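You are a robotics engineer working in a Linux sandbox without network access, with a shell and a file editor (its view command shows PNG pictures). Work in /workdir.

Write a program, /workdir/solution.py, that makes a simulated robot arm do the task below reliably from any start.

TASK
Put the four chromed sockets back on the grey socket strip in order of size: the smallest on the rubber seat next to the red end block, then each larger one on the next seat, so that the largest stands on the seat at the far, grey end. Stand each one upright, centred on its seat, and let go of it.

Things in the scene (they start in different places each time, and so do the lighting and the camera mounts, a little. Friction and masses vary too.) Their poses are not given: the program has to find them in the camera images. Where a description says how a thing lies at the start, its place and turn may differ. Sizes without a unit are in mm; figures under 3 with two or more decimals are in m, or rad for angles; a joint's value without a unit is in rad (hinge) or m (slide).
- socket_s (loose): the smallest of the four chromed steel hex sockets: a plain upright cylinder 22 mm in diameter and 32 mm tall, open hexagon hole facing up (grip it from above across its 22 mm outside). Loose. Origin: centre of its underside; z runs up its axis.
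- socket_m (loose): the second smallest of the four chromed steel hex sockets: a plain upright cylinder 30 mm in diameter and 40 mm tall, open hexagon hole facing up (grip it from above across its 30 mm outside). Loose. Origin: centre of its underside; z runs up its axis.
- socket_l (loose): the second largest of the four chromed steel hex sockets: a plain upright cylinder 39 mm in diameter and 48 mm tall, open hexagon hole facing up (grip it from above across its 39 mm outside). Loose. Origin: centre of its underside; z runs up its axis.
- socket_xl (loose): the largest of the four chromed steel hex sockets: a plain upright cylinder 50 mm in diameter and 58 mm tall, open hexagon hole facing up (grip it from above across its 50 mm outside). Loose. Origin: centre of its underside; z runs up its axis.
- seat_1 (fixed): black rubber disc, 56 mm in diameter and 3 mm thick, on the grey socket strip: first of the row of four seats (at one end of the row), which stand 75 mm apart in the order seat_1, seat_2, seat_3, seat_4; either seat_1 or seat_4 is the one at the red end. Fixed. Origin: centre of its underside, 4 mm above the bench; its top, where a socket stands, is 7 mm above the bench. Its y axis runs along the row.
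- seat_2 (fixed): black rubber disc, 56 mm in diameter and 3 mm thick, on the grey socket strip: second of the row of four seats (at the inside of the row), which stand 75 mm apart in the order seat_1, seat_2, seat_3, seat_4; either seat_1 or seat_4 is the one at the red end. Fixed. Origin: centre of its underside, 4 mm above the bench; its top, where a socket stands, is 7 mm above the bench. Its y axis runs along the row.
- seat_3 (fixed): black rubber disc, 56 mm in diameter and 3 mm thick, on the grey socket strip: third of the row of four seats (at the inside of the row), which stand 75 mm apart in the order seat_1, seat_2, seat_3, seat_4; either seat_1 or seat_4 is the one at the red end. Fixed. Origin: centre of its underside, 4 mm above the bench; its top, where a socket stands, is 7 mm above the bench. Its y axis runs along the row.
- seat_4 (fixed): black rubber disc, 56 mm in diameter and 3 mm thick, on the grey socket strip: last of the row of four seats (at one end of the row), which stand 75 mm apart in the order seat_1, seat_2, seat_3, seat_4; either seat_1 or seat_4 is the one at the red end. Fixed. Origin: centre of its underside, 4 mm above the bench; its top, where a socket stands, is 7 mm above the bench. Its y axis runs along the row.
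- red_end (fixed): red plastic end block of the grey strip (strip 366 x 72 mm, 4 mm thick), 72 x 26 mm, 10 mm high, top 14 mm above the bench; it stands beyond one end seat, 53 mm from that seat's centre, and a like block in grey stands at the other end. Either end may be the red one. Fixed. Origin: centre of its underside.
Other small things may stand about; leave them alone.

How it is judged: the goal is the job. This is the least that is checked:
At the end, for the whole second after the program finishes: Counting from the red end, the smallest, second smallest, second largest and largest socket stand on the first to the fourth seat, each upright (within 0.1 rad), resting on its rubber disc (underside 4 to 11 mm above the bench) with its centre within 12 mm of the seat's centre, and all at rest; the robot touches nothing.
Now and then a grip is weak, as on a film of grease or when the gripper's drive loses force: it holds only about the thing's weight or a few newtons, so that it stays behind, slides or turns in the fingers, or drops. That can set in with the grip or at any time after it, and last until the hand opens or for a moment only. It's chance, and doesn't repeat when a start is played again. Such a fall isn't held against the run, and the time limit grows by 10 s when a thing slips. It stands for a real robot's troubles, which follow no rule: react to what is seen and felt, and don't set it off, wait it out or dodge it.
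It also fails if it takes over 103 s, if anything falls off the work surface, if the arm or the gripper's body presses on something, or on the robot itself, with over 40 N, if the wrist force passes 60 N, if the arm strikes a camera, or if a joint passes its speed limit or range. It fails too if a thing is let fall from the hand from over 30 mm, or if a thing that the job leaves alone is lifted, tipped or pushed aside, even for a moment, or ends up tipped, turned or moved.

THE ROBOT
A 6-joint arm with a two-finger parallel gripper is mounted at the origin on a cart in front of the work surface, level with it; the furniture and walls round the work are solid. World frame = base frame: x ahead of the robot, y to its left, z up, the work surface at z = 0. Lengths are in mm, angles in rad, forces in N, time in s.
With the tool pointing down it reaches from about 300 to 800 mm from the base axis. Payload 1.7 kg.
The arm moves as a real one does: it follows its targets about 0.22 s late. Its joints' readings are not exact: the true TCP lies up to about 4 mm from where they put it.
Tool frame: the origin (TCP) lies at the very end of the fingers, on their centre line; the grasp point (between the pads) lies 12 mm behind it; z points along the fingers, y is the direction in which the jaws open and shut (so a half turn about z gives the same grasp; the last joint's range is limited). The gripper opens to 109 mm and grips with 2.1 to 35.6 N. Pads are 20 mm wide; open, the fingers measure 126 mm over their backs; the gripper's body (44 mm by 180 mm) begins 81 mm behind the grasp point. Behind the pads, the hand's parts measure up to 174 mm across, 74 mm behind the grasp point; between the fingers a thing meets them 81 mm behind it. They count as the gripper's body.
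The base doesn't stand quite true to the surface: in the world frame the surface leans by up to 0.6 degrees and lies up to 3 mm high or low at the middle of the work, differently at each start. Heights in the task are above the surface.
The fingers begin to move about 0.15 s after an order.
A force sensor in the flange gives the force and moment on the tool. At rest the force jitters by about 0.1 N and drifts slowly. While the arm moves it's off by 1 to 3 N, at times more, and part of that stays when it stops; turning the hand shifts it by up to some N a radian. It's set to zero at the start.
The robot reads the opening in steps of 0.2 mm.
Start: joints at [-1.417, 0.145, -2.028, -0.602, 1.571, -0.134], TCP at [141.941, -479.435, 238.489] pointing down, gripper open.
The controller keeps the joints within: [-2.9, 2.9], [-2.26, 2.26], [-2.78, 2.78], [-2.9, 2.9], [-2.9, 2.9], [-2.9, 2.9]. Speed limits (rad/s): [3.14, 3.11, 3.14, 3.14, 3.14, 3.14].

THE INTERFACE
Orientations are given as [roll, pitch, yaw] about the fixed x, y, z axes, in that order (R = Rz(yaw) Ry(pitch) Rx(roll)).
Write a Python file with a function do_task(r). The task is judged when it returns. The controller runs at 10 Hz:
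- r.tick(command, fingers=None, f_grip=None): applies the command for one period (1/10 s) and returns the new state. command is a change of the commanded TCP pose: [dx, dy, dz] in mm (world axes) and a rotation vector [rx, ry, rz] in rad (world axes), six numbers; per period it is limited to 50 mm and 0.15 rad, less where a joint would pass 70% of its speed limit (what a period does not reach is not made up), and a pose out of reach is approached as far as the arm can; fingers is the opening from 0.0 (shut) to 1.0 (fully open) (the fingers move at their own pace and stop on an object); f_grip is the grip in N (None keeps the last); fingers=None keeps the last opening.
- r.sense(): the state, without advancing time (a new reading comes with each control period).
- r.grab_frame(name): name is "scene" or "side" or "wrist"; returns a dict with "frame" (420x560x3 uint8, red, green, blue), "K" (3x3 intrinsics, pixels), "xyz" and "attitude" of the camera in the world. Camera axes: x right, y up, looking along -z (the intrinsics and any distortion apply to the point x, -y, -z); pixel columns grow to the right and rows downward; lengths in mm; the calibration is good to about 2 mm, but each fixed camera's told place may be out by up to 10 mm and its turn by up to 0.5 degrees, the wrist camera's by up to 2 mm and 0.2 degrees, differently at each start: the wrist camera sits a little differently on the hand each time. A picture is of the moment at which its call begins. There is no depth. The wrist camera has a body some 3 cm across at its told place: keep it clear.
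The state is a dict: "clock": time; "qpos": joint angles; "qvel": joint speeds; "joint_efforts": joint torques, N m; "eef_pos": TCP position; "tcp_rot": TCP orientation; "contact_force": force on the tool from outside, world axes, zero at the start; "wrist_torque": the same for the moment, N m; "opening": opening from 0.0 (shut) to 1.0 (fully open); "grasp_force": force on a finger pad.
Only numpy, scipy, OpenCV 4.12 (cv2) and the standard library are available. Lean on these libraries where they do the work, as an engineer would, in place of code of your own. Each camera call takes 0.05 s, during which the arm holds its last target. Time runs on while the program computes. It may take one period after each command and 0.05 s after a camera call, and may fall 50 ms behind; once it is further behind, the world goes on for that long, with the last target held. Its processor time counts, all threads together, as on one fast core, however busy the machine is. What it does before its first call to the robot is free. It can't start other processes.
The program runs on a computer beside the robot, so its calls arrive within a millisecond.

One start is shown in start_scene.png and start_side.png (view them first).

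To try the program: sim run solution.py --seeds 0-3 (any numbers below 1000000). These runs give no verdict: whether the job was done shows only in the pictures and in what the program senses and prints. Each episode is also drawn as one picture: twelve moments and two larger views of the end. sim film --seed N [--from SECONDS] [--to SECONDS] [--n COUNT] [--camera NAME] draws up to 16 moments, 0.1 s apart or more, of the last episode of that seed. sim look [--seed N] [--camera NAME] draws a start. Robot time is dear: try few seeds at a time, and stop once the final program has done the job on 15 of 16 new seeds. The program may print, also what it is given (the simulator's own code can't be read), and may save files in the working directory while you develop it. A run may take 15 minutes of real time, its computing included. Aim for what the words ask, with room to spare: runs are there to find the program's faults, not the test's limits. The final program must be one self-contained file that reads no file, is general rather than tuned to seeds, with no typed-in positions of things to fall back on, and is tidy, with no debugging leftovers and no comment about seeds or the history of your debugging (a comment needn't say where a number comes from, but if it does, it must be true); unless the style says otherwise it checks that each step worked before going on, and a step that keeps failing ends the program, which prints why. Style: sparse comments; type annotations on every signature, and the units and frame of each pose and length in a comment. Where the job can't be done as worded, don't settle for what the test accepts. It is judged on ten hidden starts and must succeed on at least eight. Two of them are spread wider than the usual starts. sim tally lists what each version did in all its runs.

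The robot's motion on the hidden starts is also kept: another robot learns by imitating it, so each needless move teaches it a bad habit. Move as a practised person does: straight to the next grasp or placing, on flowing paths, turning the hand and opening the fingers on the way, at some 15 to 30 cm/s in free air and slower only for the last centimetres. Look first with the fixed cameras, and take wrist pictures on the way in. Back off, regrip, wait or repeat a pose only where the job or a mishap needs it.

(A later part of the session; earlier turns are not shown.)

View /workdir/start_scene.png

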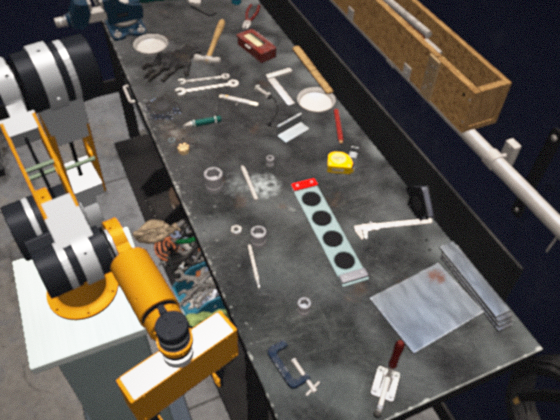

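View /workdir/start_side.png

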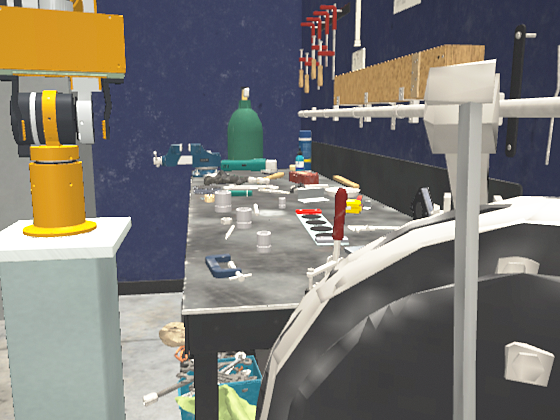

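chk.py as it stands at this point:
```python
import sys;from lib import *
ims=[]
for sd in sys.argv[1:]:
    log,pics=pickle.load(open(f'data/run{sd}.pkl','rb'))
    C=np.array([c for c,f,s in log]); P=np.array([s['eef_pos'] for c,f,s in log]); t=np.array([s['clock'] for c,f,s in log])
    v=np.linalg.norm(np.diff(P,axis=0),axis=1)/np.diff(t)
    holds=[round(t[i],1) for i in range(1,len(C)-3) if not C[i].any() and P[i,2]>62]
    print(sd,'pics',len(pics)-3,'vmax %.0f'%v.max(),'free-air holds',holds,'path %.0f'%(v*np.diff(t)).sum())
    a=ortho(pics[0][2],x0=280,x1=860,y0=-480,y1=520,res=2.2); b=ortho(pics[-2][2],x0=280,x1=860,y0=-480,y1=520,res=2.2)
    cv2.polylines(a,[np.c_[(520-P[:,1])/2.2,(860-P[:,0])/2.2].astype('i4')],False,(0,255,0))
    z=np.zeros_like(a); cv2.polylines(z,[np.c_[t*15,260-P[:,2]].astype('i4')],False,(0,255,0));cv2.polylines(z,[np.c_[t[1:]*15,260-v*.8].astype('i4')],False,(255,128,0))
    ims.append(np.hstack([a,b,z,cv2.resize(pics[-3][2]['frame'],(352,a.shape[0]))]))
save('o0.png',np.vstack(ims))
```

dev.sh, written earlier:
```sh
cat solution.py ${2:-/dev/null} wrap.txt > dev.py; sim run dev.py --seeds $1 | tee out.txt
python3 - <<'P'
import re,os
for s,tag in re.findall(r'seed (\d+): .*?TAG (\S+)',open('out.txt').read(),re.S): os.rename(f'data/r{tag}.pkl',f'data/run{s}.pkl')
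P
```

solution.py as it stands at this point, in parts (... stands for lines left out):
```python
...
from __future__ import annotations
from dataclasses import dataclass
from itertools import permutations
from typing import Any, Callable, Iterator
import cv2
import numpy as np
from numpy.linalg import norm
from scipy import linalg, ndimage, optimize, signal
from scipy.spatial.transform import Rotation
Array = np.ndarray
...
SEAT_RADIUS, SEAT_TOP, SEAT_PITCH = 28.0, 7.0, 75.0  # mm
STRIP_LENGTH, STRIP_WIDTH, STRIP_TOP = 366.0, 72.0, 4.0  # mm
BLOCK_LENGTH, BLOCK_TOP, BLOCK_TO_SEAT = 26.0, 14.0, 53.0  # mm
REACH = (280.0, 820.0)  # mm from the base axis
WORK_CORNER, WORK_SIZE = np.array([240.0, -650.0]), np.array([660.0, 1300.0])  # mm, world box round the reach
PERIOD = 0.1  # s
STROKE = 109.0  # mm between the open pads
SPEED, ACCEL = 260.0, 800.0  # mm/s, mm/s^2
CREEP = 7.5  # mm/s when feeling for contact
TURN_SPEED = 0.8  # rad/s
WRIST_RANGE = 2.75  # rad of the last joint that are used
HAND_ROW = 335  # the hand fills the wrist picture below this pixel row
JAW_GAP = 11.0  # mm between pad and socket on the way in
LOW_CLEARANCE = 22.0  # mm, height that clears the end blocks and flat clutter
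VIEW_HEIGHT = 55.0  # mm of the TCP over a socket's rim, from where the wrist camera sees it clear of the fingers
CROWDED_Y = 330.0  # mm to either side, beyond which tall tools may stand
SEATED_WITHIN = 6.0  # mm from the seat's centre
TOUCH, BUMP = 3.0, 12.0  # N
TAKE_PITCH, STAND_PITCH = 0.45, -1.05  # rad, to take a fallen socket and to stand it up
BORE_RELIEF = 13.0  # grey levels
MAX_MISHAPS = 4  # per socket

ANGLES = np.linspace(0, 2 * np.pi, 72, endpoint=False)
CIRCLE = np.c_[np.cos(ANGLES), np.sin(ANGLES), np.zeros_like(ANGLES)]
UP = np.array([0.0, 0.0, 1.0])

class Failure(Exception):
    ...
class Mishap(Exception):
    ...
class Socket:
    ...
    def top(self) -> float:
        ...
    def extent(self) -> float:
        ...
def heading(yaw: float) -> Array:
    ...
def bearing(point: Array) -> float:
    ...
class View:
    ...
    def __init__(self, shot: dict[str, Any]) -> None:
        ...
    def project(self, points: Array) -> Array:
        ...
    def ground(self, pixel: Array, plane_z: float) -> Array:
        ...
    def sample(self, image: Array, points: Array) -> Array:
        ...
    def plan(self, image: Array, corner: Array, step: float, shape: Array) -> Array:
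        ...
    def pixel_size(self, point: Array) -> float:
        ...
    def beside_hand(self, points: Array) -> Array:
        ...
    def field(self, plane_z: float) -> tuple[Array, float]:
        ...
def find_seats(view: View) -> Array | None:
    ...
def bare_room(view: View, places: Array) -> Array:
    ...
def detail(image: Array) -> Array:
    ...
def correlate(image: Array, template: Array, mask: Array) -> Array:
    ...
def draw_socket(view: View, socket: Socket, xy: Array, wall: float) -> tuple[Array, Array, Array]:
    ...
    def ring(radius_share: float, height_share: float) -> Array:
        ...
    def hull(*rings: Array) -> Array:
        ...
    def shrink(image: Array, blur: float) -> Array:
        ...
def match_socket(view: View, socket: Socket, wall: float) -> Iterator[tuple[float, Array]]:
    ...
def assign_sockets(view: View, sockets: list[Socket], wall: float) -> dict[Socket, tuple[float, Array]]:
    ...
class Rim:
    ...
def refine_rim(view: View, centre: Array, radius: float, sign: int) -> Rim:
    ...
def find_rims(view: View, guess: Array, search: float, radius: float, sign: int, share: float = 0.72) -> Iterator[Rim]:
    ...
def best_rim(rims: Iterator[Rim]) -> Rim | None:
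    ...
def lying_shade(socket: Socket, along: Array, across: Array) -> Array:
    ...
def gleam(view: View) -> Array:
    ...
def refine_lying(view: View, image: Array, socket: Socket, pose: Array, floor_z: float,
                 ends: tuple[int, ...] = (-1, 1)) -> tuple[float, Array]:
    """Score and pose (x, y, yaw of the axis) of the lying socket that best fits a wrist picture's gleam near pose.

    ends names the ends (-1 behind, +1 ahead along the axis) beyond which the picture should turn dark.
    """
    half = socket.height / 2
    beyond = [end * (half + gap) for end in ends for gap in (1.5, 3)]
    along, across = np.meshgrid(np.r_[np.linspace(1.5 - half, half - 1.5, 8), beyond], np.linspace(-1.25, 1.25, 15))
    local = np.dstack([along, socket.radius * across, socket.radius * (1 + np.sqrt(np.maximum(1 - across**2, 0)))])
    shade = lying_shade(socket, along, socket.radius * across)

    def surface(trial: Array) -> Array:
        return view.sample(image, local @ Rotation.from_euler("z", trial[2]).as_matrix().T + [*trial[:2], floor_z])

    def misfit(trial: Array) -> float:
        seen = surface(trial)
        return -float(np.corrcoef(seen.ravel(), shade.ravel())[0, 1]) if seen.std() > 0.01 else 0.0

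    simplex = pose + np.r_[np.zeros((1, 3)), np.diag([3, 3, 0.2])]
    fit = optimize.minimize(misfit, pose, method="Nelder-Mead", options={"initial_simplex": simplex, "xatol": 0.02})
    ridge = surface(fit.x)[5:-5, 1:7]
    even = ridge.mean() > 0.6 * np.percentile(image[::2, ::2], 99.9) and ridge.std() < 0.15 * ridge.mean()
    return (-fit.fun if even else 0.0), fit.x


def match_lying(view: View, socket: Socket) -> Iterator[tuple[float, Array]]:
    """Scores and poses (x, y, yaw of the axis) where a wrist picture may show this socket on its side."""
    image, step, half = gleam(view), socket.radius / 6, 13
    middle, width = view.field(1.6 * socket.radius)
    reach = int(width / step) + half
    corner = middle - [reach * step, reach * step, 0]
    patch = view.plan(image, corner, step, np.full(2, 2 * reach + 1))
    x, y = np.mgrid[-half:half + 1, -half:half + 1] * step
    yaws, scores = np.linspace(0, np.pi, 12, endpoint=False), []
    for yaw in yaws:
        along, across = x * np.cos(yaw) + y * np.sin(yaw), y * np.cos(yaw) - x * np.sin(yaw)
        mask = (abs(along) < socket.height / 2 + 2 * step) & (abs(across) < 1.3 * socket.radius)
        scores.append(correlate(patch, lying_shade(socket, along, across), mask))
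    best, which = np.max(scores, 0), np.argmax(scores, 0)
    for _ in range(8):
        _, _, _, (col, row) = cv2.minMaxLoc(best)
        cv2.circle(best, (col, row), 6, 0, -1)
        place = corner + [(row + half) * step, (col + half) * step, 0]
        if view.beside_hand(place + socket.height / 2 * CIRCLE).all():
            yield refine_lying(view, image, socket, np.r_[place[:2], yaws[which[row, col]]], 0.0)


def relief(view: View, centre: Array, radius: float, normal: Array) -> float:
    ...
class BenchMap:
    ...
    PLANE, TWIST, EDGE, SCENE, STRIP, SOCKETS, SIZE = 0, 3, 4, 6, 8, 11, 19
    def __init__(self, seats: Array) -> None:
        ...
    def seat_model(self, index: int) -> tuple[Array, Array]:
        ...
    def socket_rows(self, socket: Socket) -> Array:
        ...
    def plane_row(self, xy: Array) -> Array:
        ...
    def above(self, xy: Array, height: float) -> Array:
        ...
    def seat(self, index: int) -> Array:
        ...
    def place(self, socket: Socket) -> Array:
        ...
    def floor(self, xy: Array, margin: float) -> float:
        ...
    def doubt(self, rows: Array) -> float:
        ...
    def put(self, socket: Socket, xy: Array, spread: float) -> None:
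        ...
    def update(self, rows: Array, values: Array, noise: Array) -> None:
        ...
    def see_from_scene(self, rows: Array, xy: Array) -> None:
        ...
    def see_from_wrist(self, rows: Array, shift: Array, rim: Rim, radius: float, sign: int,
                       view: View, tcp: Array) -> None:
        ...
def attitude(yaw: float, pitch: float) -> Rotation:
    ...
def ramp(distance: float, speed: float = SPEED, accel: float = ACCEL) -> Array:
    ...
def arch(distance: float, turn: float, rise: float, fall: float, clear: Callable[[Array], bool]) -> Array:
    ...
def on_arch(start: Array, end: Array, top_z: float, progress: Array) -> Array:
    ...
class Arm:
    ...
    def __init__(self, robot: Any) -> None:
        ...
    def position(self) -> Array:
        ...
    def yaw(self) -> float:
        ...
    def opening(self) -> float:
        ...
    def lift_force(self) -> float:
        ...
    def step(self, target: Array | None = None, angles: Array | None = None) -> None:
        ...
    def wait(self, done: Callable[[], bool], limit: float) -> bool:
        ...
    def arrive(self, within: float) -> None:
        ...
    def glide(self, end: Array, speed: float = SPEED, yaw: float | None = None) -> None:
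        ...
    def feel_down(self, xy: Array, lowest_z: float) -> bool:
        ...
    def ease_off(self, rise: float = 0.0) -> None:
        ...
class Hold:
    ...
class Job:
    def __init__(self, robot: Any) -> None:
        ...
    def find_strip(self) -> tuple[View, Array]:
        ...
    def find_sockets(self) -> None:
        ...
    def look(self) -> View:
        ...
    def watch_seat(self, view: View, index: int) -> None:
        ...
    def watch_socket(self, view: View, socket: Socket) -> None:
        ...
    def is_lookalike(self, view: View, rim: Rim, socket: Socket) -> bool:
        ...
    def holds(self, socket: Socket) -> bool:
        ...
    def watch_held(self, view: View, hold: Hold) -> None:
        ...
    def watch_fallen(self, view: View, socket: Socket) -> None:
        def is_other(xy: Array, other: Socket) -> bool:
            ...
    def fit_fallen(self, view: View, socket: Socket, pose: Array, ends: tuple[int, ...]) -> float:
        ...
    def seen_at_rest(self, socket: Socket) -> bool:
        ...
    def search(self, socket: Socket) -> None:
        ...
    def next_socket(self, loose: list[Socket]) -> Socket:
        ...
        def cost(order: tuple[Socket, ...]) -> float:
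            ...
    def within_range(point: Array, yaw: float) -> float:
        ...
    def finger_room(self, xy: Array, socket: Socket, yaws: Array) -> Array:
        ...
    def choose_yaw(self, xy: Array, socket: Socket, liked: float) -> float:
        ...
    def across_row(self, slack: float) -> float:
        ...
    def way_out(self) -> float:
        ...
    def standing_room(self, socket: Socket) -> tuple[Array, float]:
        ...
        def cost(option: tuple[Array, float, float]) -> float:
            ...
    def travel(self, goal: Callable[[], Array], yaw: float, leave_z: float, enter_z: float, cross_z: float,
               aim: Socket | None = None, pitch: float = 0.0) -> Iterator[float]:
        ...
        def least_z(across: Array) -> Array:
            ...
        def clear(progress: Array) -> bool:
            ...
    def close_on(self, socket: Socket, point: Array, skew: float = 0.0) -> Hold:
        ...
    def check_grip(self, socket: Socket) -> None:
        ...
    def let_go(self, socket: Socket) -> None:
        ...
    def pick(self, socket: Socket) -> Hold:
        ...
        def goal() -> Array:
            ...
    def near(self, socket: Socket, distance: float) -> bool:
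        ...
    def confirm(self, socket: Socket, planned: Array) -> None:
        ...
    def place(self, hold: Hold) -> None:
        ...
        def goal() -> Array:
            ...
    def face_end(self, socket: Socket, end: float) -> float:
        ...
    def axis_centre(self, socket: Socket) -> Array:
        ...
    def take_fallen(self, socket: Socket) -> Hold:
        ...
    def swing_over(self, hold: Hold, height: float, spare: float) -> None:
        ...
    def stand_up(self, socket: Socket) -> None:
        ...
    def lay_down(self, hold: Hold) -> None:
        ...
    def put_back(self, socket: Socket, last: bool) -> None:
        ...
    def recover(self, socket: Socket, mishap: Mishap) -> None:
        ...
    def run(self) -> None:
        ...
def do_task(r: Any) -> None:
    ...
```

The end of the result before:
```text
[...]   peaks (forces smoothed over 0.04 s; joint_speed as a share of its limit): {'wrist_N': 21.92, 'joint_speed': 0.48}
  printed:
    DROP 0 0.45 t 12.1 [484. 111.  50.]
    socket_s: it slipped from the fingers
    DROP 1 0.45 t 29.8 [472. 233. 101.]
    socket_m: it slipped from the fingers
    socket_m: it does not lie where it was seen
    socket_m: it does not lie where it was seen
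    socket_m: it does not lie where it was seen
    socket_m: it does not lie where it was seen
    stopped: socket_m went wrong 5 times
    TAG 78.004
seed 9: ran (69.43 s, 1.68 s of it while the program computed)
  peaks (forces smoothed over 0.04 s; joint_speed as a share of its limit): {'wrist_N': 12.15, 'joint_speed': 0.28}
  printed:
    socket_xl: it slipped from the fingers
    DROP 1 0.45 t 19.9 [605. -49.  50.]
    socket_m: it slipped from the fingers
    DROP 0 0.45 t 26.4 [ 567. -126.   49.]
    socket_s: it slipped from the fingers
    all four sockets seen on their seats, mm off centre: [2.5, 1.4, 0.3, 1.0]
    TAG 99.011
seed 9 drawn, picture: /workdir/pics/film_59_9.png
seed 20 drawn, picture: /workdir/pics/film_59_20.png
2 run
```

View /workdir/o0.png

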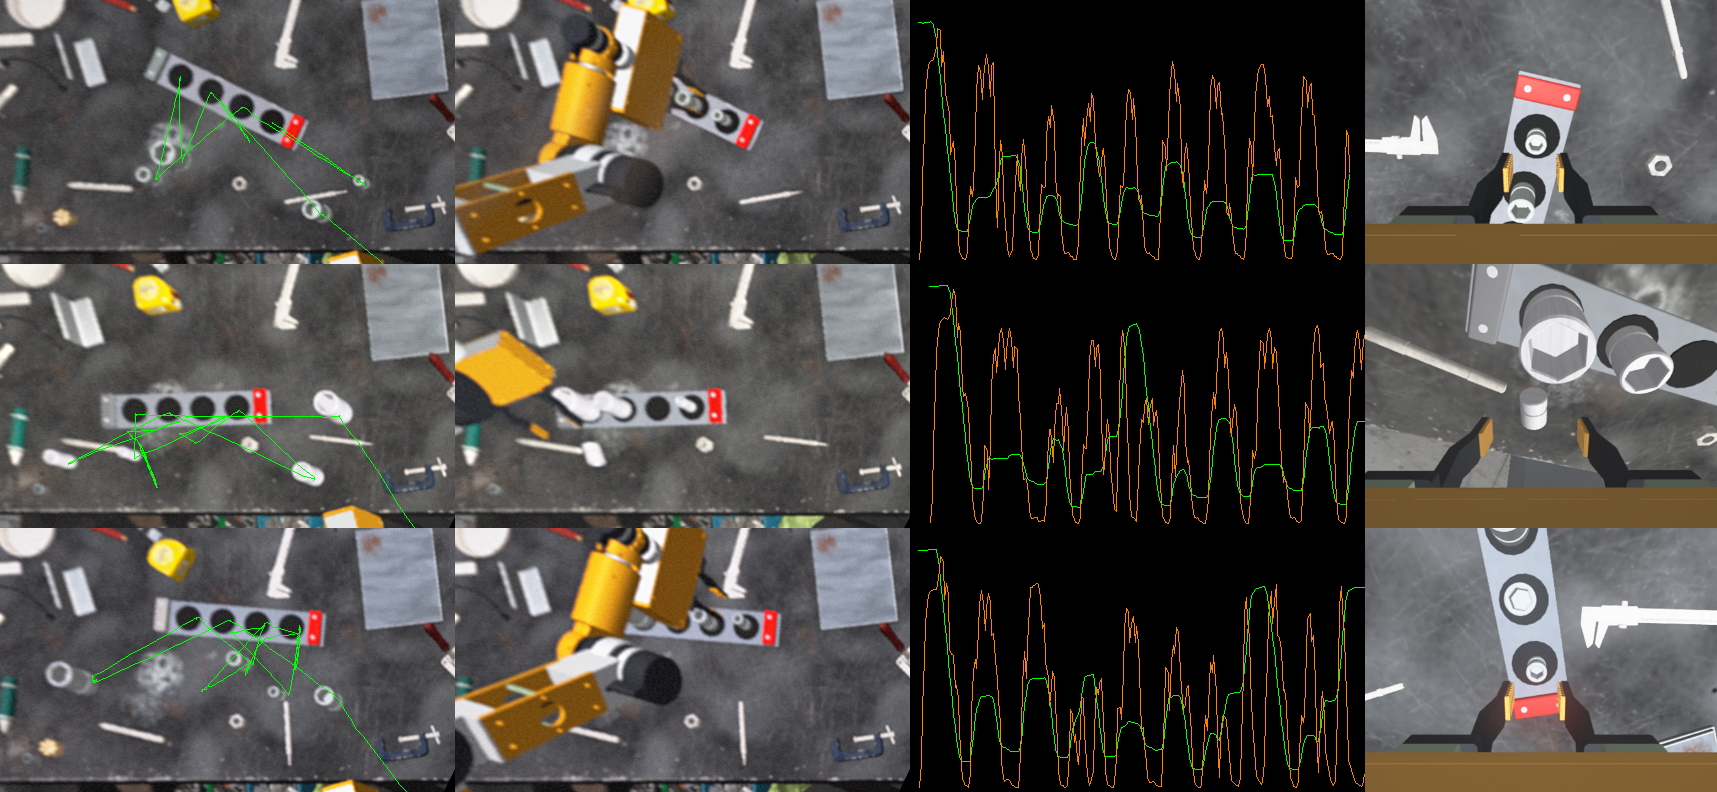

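```bash
cd /workdir; python3 - <<'E'
s=open('solution.py').read()
def rep(a,b):
    global s
    assert s.count(a)==1,(s.count(a),a); s=s.replace(a,b)
rep('''    ridge = surface(fit.x)[5:-5, 1:7]
    even = ridge.mean() > 0.6 * np.percentile(image[::2, ::2], 99.9) and ridge.std() < 0.15 * ridge.mean()
    return (-fit.fun if even else 0.0), fit.x
''','''    return -fit.fun, fit.x
''')
rep('''    def surface(trial: Array) -> Array:
        return view.sample(image, local @ Rotation.from_euler("z", trial[2]).as_matrix().T + [*trial[:2], floor_z])

''','')
rep("        seen = surface(trial)\n","        seen = view.sample(image, local @ Rotation.from_euler(\"z\", trial[2]).as_matrix().T + [*trial[:2], floor_z])\n")
rep('''        if view.beside_hand(place + socket.height / 2 * CIRCLE).all():
            yield refine_lying(view, image, socket, np.r_[place[:2], yaws[which[row, col]]], 0.0)
''','''        if not view.beside_hand(place + socket.height / 2 * CIRCLE).all():
            continue
        score, pose = refine_lying(view, image, socket, np.r_[place[:2], yaws[which[row, col]]], 0.0)
        line = np.outer(np.linspace(-0.35, 0.35, 9) * socket.height, heading(pose[2])) + [*pose[:2], 2 * socket.radius]
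        ridge = view.sample(image, line[None])
        if ridge.mean() > 0.5 * brightest and ridge.std() < 0.15 * ridge.mean():
            yield score, pose
''')
rep("    best, which = np.max(scores, 0), np.argmax(scores, 0)\n","    best, which, brightest = np.max(scores, 0), np.argmax(scores, 0), np.percentile(image, 99.9)\n")
rep("BORE_RELIEF = 13.0","BORE_RELIEF = 20.0")
open('solution.py','w').write(s)
E
awk 'length>120{print FNR": "length}' solution.py
sed 's/_done=set()/_done={0,2,3}/; s/f=_r.uniform(.1,.85)/f=.45/' drop.txt > d5.txt; bash dev.sh 20 d5.txt; cat inv.txt >> d5.txt; bash dev.sh 9 d5.txt; python3 chk.py 20 9 >/dev/null
```

View /workdir/o0.png

```text
seed 20: ran (55.03 s, 1.62 s of it while the program computed)
  peaks (forces smoothed over 0.04 s; joint_speed as a share of its limit): {'wrist_N': 21.73, 'joint_speed': 0.31}
  printed:
    socket_l: it slipped from the fingers
    DROP 1 0.45 t 27.6 [472. 233. 101.]
    socket_m: it slipped from the fingers
    all four sockets seen on their seats, mm off centre: [1.0, 1.2, 1.1, 1.7]
    TAG 78.004
seed 20 drawn, picture: /workdir/pics/film_60_20.png
1 run
seed 9: ran (61.72 s, 0.92 s of it while the program computed)
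  peaks (forces smoothed over 0.04 s; joint_speed as a share of its limit): {'wrist_N': 9.34, 'joint_speed': 0.28}
  printed:
    DROP 1 0.45 t 16.7 [605. -49.  50.]
    socket_m: it slipped from the fingers
    stand_up socket_m t 24.9
    relief 6
    lay_down t 38.5
    stand_up socket_m t 45.2
    relief 74
    all four sockets seen on their seats, mm off centre: [0.6, 0.9, 0.6, 0.9]
    TAG 99.011
seed 9 drawn, picture: /workdir/pics/film_61_9.png
1 run
```

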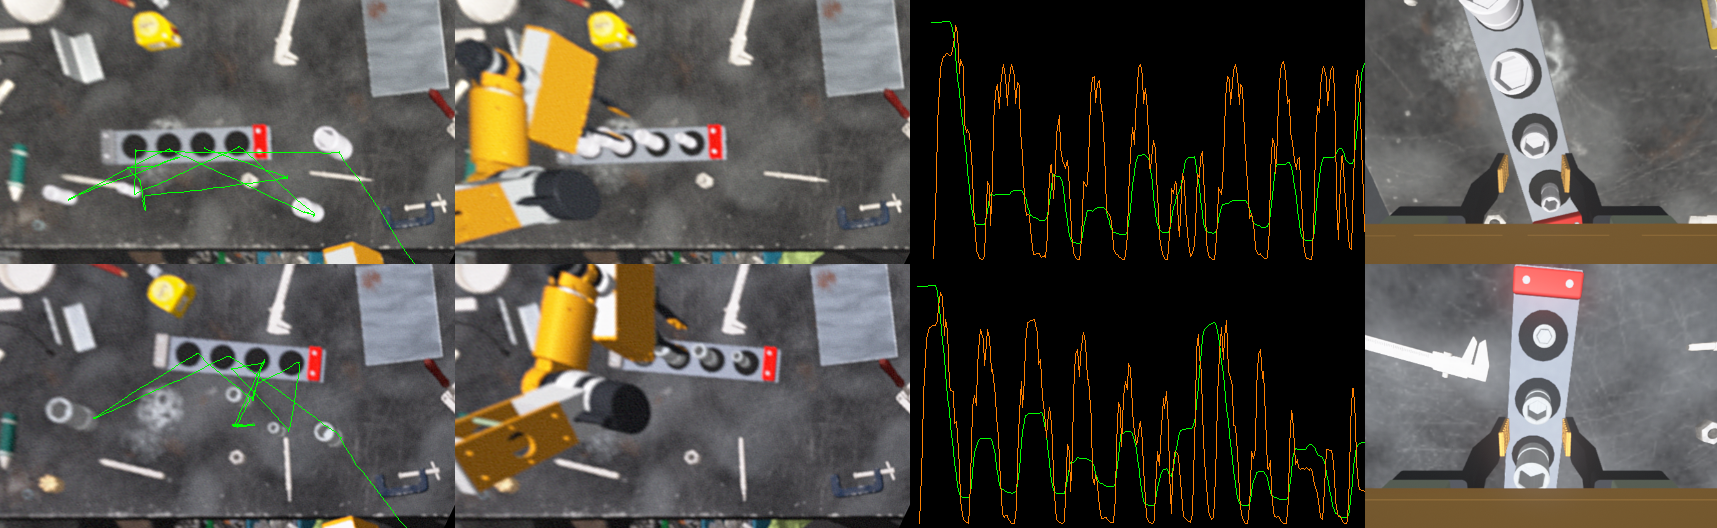

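```bash
cd /workdir; md5sum solution.py; sim run solution.py --seeds 500-507 | tee f1.txt
cat > sheet.py <<'E'
import sys,re,cv2,numpy as np
ims=[]
for sd,p in re.findall(r'seed (\d+) drawn, picture: (\S+)',open(sys.argv[1]).read()):
    im=cv2.imread(p); a=cv2.resize(im[20:215,70:230],None,fx=1.7,fy=1.7); b=cv2.resize(im[470:665,970:1130],None,fx=1.7,fy=1.7)
    h=a.shape[0]; w=cv2.resize(im[675:1060,170:430],(224,h)); s=cv2.resize(im[840:990,830:1020],(420,h),interpolation=cv2.INTER_CUBIC)
    r=np.hstack([a,b,w,s]); r=np.clip(r*1.35,0,255).astype('u1'); cv2.putText(r,sd,(3,20),0,.7,(0,255,255),2); ims.append(cv2.resize(r,None,fx=.82,fy=.82,interpolation=cv2.INTER_AREA))
cv2.imwrite('o0.png',np.vstack([np.hstack(ims[i:i+2]) for i in range(0,len(ims),2)]))
E
python3 sheet.py f1.txt
```

View /workdir/o0.png

```text
727689d07ea63c593721ecbcdfc46768  solution.py
seed 500: ran (27.9 s, 0.35 s of it while the program computed)
  peaks (forces smoothed over 0.04 s; joint_speed as a share of its limit): {'wrist_N': 9.59, 'joint_speed': 0.28}
  printed:
    all four sockets seen on their seats, mm off centre: [1.0, 1.0, 0.7, 0.9]
seed 501: ran (31.27 s, 0.33 s of it while the program computed)
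  peaks (forces smoothed over 0.04 s; joint_speed as a share of its limit): {'wrist_N': 12.67, 'joint_speed': 0.23}
  printed:
    socket_m: it slipped from the fingers
    all four sockets seen on their seats, mm off centre: [0.2, 0.5, 0.4, 0.4]
seed 502: ran (28.69 s, 0.29 s of it while the program computed)
  peaks (forces smoothed over 0.04 s; joint_speed as a share of its limit): {'wrist_N': 10.12, 'joint_speed': 0.28}
  printed:
    socket_s: it slipped from the fingers
    all four sockets seen on their seats, mm off centre: [0.1, 0.5, 0.2, 0.4]
seed 503: ran (26.32 s, 0.87 s of it while the program computed)
  peaks (forces smoothed over 0.04 s; joint_speed as a share of its limit): {'wrist_N': 18.5, 'joint_speed': 0.2}
  printed:
    all four sockets seen on their seats, mm off centre: [1.5, 2.0, 1.3, 1.6]
seed 504: ran (28.17 s, 0.38 s of it while the program computed)
  peaks (forces smoothed over 0.04 s; joint_speed as a share of its limit): {'wrist_N': 12.51, 'joint_speed': 0.21}
  printed:
    socket_l: it slipped from the fingers
    all four sockets seen on their seats, mm off centre: [1.1, 1.2, 1.4, 1.6]
seed 505: ran (27.22 s, 0.78 s of it while the program computed)
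  peaks (forces smoothed over 0.04 s; joint_speed as a share of its limit): {'wrist_N': 13.38, 'joint_speed': 0.34}
  printed:
    all four sockets seen on their seats, mm off centre: [1.8, 2.1, 1.8, 1.9]
seed 506: ran (29.97 s, 0.32 s of it while the program computed)
  peaks (forces smoothed over 0.04 s; joint_speed as a share of its limit): {'wrist_N': 7.61, 'joint_speed': 0.23}
  printed:
    socket_s: it slipped from the fingers
    all four sockets seen on their seats, mm off centre: [1.0, 1.1, 0.2, 0.2]
seed 507: ran (28.49 s, 0.44 s of it while the program computed)
  peaks (forces smoothed over 0.04 s; joint_speed as a share of its limit): {'wrist_N': 20.87, 'joint_speed': 0.21}
  printed:
    all four sockets seen on their seats, mm off centre: [1.5, 0.6, 0.6, 0.2]
seed 500 drawn, picture: /workdir/pics/film_69_500.png
seed 501 drawn, picture: /workdir/pics/film_69_501.png
seed 502 drawn, picture: /workdir/pics/film_69_502.png
seed 503 drawn, picture: /workdir/pics/film_69_503.png
seed 504 drawn, picture: /workdir/pics/film_69_504.png
seed 505 drawn, picture: /workdir/pics/film_69_505.png
seed 506 drawn, picture: /workdir/pics/film_69_506.png
seed 507 drawn, picture: /workdir/pics/film_69_507.png
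8 run
```

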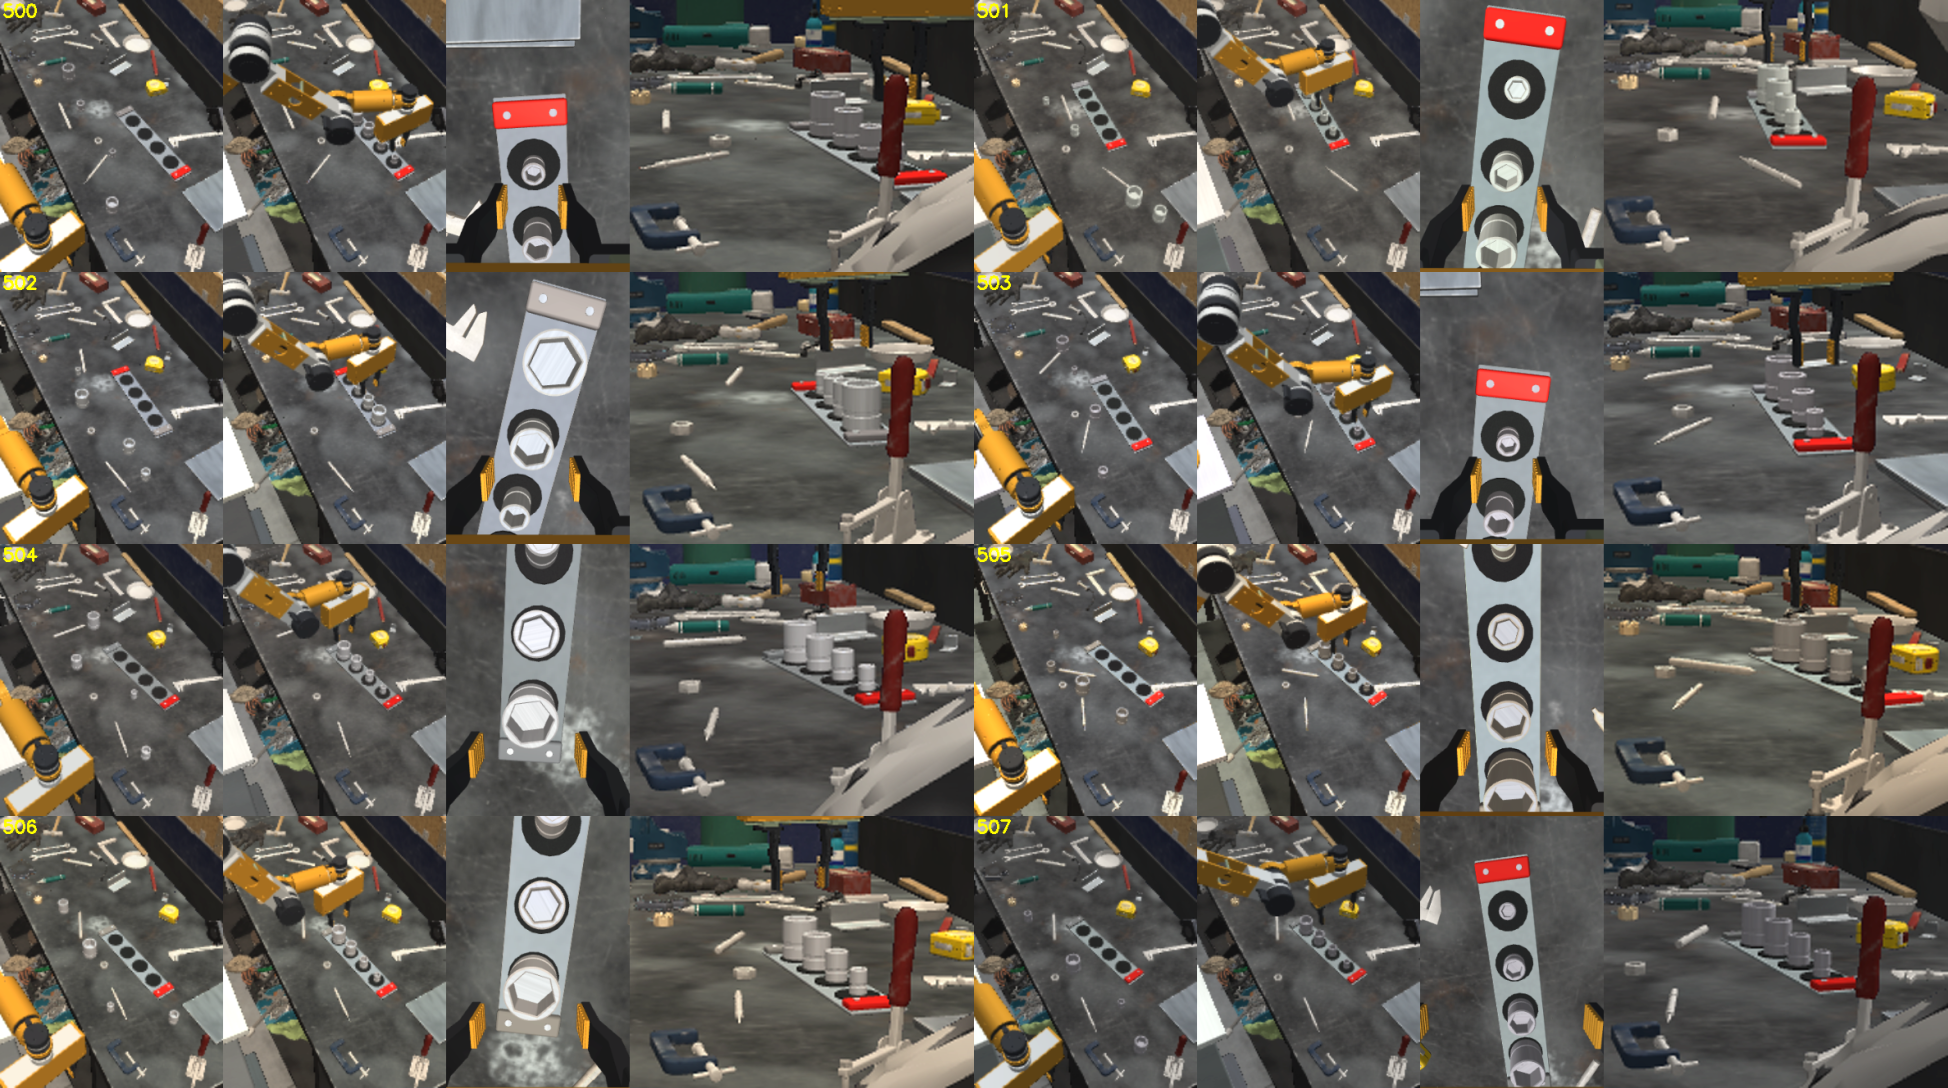

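```bash
cd /workdir; sim run solution.py --seeds 508-515 | tee f2.txt; python3 sheet.py f2.txt; sim tally solution.py; md5sum solution.py
```

View /workdir/o0.png

```text
seed 508: ran (26.46 s, 0.36 s of it while the program computed)
  peaks (forces smoothed over 0.04 s; joint_speed as a share of its limit): {'wrist_N': 15.48, 'joint_speed': 0.3}
  printed:
    all four sockets seen on their seats, mm off centre: [1.9, 1.2, 2.0, 1.5]
seed 509: ran (29.32 s, 0.37 s of it while the program computed)
  peaks (forces smoothed over 0.04 s; joint_speed as a share of its limit): {'wrist_N': 15.26, 'joint_speed': 0.27}
  printed:
    socket_l: it slipped from the fingers
    all four sockets seen on their seats, mm off centre: [0.9, 1.2, 1.1, 1.4]
seed 510: ran (29.02 s, 1.12 s of it while the program computed)
  peaks (forces smoothed over 0.04 s; joint_speed as a share of its limit): {'wrist_N': 17.21, 'joint_speed': 0.3}
  printed:
    all four sockets seen on their seats, mm off centre: [2.1, 1.4, 0.8, 1.7]
seed 511: ran (28.35 s, 0.4 s of it while the program computed)
  peaks (forces smoothed over 0.04 s; joint_speed as a share of its limit): {'wrist_N': 9.82, 'joint_speed': 0.25}
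  printed:
    all four sockets seen on their seats, mm off centre: [0.5, 2.0, 2.1, 1.8]
seed 512: ran (28.86 s, 0.31 s of it while the program computed)
  peaks (forces smoothed over 0.04 s; joint_speed as a share of its limit): {'wrist_N': 9.94, 'joint_speed': 0.29}
  printed:
    all four sockets seen on their seats, mm off centre: [1.7, 1.3, 1.4, 1.1]
seed 513: ran (29.22 s, 1.37 s of it while the program computed)
  peaks (forces smoothed over 0.04 s; joint_speed as a share of its limit): {'wrist_N': 20.72, 'joint_speed': 0.24}
  printed:
    all four sockets seen on their seats, mm off centre: [0.4, 0.9, 0.3, 0.7]
seed 514: ran (27.6 s, 0.35 s of it while the program computed)
  peaks (forces smoothed over 0.04 s; joint_speed as a share of its limit): {'wrist_N': 8.98, 'joint_speed': 0.33}
  printed:
    all four sockets seen on their seats, mm off centre: [0.3, 0.3, 0.8, 0.6]
seed 515: ran (26.25 s, 0.35 s of it while the program computed)
  peaks (forces smoothed over 0.04 s; joint_speed as a share of its limit): {'wrist_N': 10.97, 'joint_speed': 0.28}
  printed:
    all four sockets seen on their seats, mm off centre: [1.4, 0.9, 1.3, 1.5]
seed 508 drawn, picture: /workdir/pics/film_77_508.png
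seed 509 drawn, picture: /workdir/pics/film_77_509.png
seed 510 drawn, picture: /workdir/pics/film_77_510.png
seed 511 drawn, picture: /workdir/pics/film_77_511.png
seed 512 drawn, picture: /workdir/pics/film_77_512.png
seed 513 drawn, picture: /workdir/pics/film_77_513.png
seed 514 drawn, picture: /workdir/pics/film_77_514.png
seed 515 drawn, picture: /workdir/pics/film_77_515.png
8 run
versions 1-6: 34 runs
version 7, dev.py: 3 runs, on seeds 9-11; peak wrist force 22 N, highest fall 42 mm, largest shift of a thing to be left alone 2 mm
version 8, dev.py: 4 runs, on seeds 12-15; peak wrist force 41 N, highest fall 32 mm, largest shift of a thing to be left alone 165 mm
version 9, dev.py: 6 runs, on seeds 20-25; peak wrist force 31 N, highest fall 0 mm, largest shift of a thing to be left alone 5 mm
version 10, dev.py: 4 runs, on seeds 117,133,144,151; peak wrist force 23 N, highest fall 0 mm, largest shift of a thing to be left alone 2 mm
version 11, dev.py: 2 runs, on seeds 10,13; peak wrist force 10 N, highest fall 18 mm, largest shift of a thing to be left alone 2 mm
version 12, dev.py: 2 runs, on seeds 144,151; peak wrist force 20 N, highest fall 0 mm, largest shift of a thing to be left alone 2 mm
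version 13, dev.py: 1 runs, on seeds 11; peak wrist force 11 N, highest fall 18 mm, largest shift of a thing to be left alone 2 mm
version 14, dev.py: 1 runs, on seeds 12; peak wrist force 10 N, highest fall 14 mm, largest shift of a thing to be left alone 2 mm
version 15, dev.py: 2 runs, on seeds 9,20; peak wrist force 22 N, highest fall 61 mm, largest shift of a thing to be left alone 2 mm
version 16, dev.py: 1 runs, on seeds 20; peak wrist force 22 N, highest fall 61 mm, largest shift of a thing to be left alone 2 mm
version 17, dev.py: 1 runs, on seeds 9; peak wrist force 9 N, highest fall 18 mm, largest shift of a thing to be left alone 2 mm
version 18, solution.py as it stands: 16 runs, on seeds 500-515; peak wrist force 21 N, highest fall 0 mm, largest shift of a thing to be left alone 2 mm
727689d07ea63c593721ecbcdfc46768  solution.py
```

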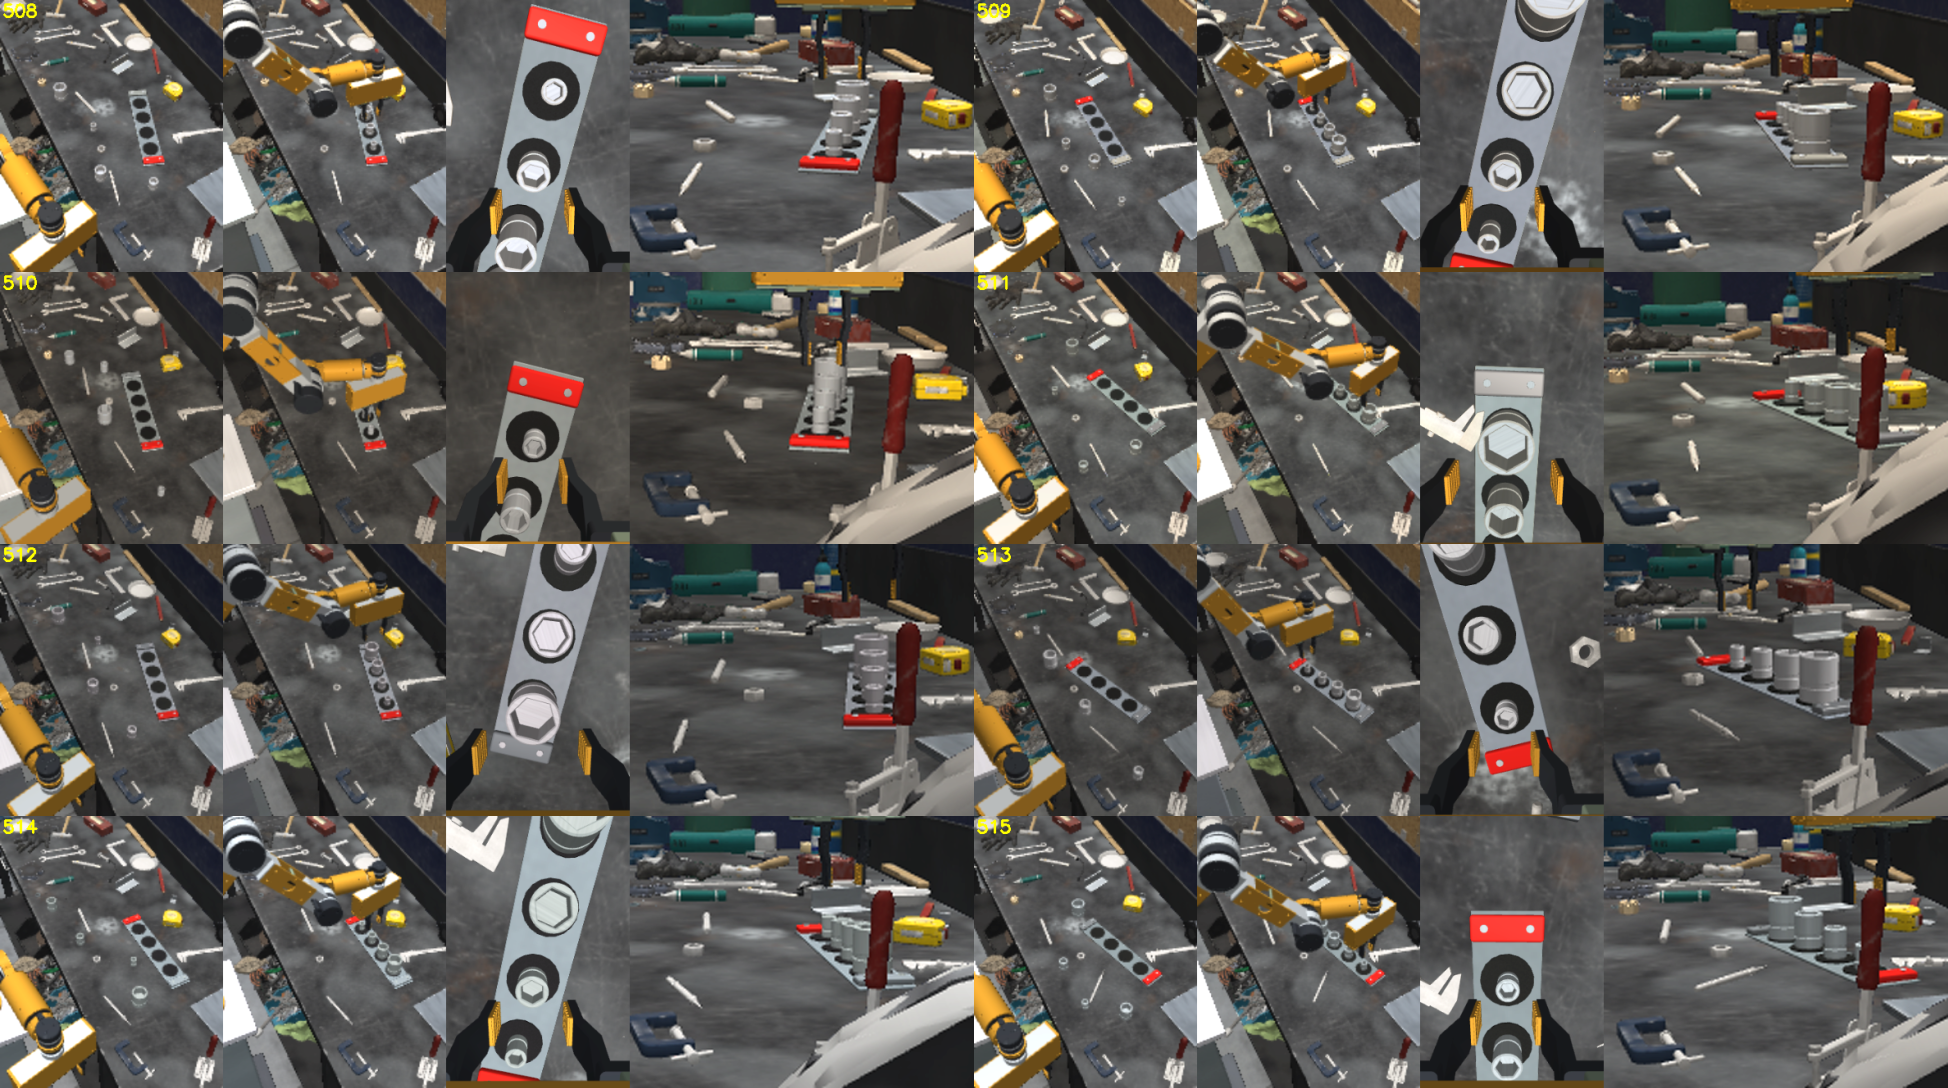

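```bash
cd /workdir && md5sum solution.py && sim tally | tail -40
```

```text
727689d07ea63c593721ecbcdfc46768  solution.py
versions 1-6: 34 runs
version 7, dev.py: 3 runs, on seeds 9-11; peak wrist force 22 N, highest fall 42 mm, largest shift of a thing to be left alone 2 mm
version 8, dev.py: 4 runs, on seeds 12-15; peak wrist force 41 N, highest fall 32 mm, largest shift of a thing to be left alone 165 mm
version 9, dev.py: 6 runs, on seeds 20-25; peak wrist force 31 N, highest fall 0 mm, largest shift of a thing to be left alone 5 mm
version 10, dev.py: 4 runs, on seeds 117,133,144,151; peak wrist force 23 N, highest fall 0 mm, largest shift of a thing to be left alone 2 mm
version 11, dev.py: 2 runs, on seeds 10,13; peak wrist force 10 N, highest fall 18 mm, largest shift of a thing to be left alone 2 mm
version 12, dev.py: 2 runs, on seeds 144,151; peak wrist force 20 N, highest fall 0 mm, largest shift of a thing to be left alone 2 mm
version 13, dev.py: 1 runs, on seeds 11; peak wrist force 11 N, highest fall 18 mm, largest shift of a thing to be left alone 2 mm
version 14, dev.py: 1 runs, on seeds 12; peak wrist force 10 N, highest fall 14 mm, largest shift of a thing to be left alone 2 mm
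version 15, dev.py: 2 runs, on seeds 9,20; peak wrist force 22 N, highest fall 61 mm, largest shift of a thing to be left alone 2 mm
version 16, dev.py: 1 runs, on seeds 20; peak wrist force 22 N, highest fall 61 mm, largest shift of a thing to be left alone 2 mm
version 17, dev.py: 1 runs, on seeds 9; peak wrist force 9 N, highest fall 18 mm, largest shift of a thing to be left alone 2 mm
version 18, solution.py as it stands: 16 runs, on seeds 500-515; peak wrist force 21 N, highest fall 0 mm, largest shift of a thing to be left alone 2 mm
```

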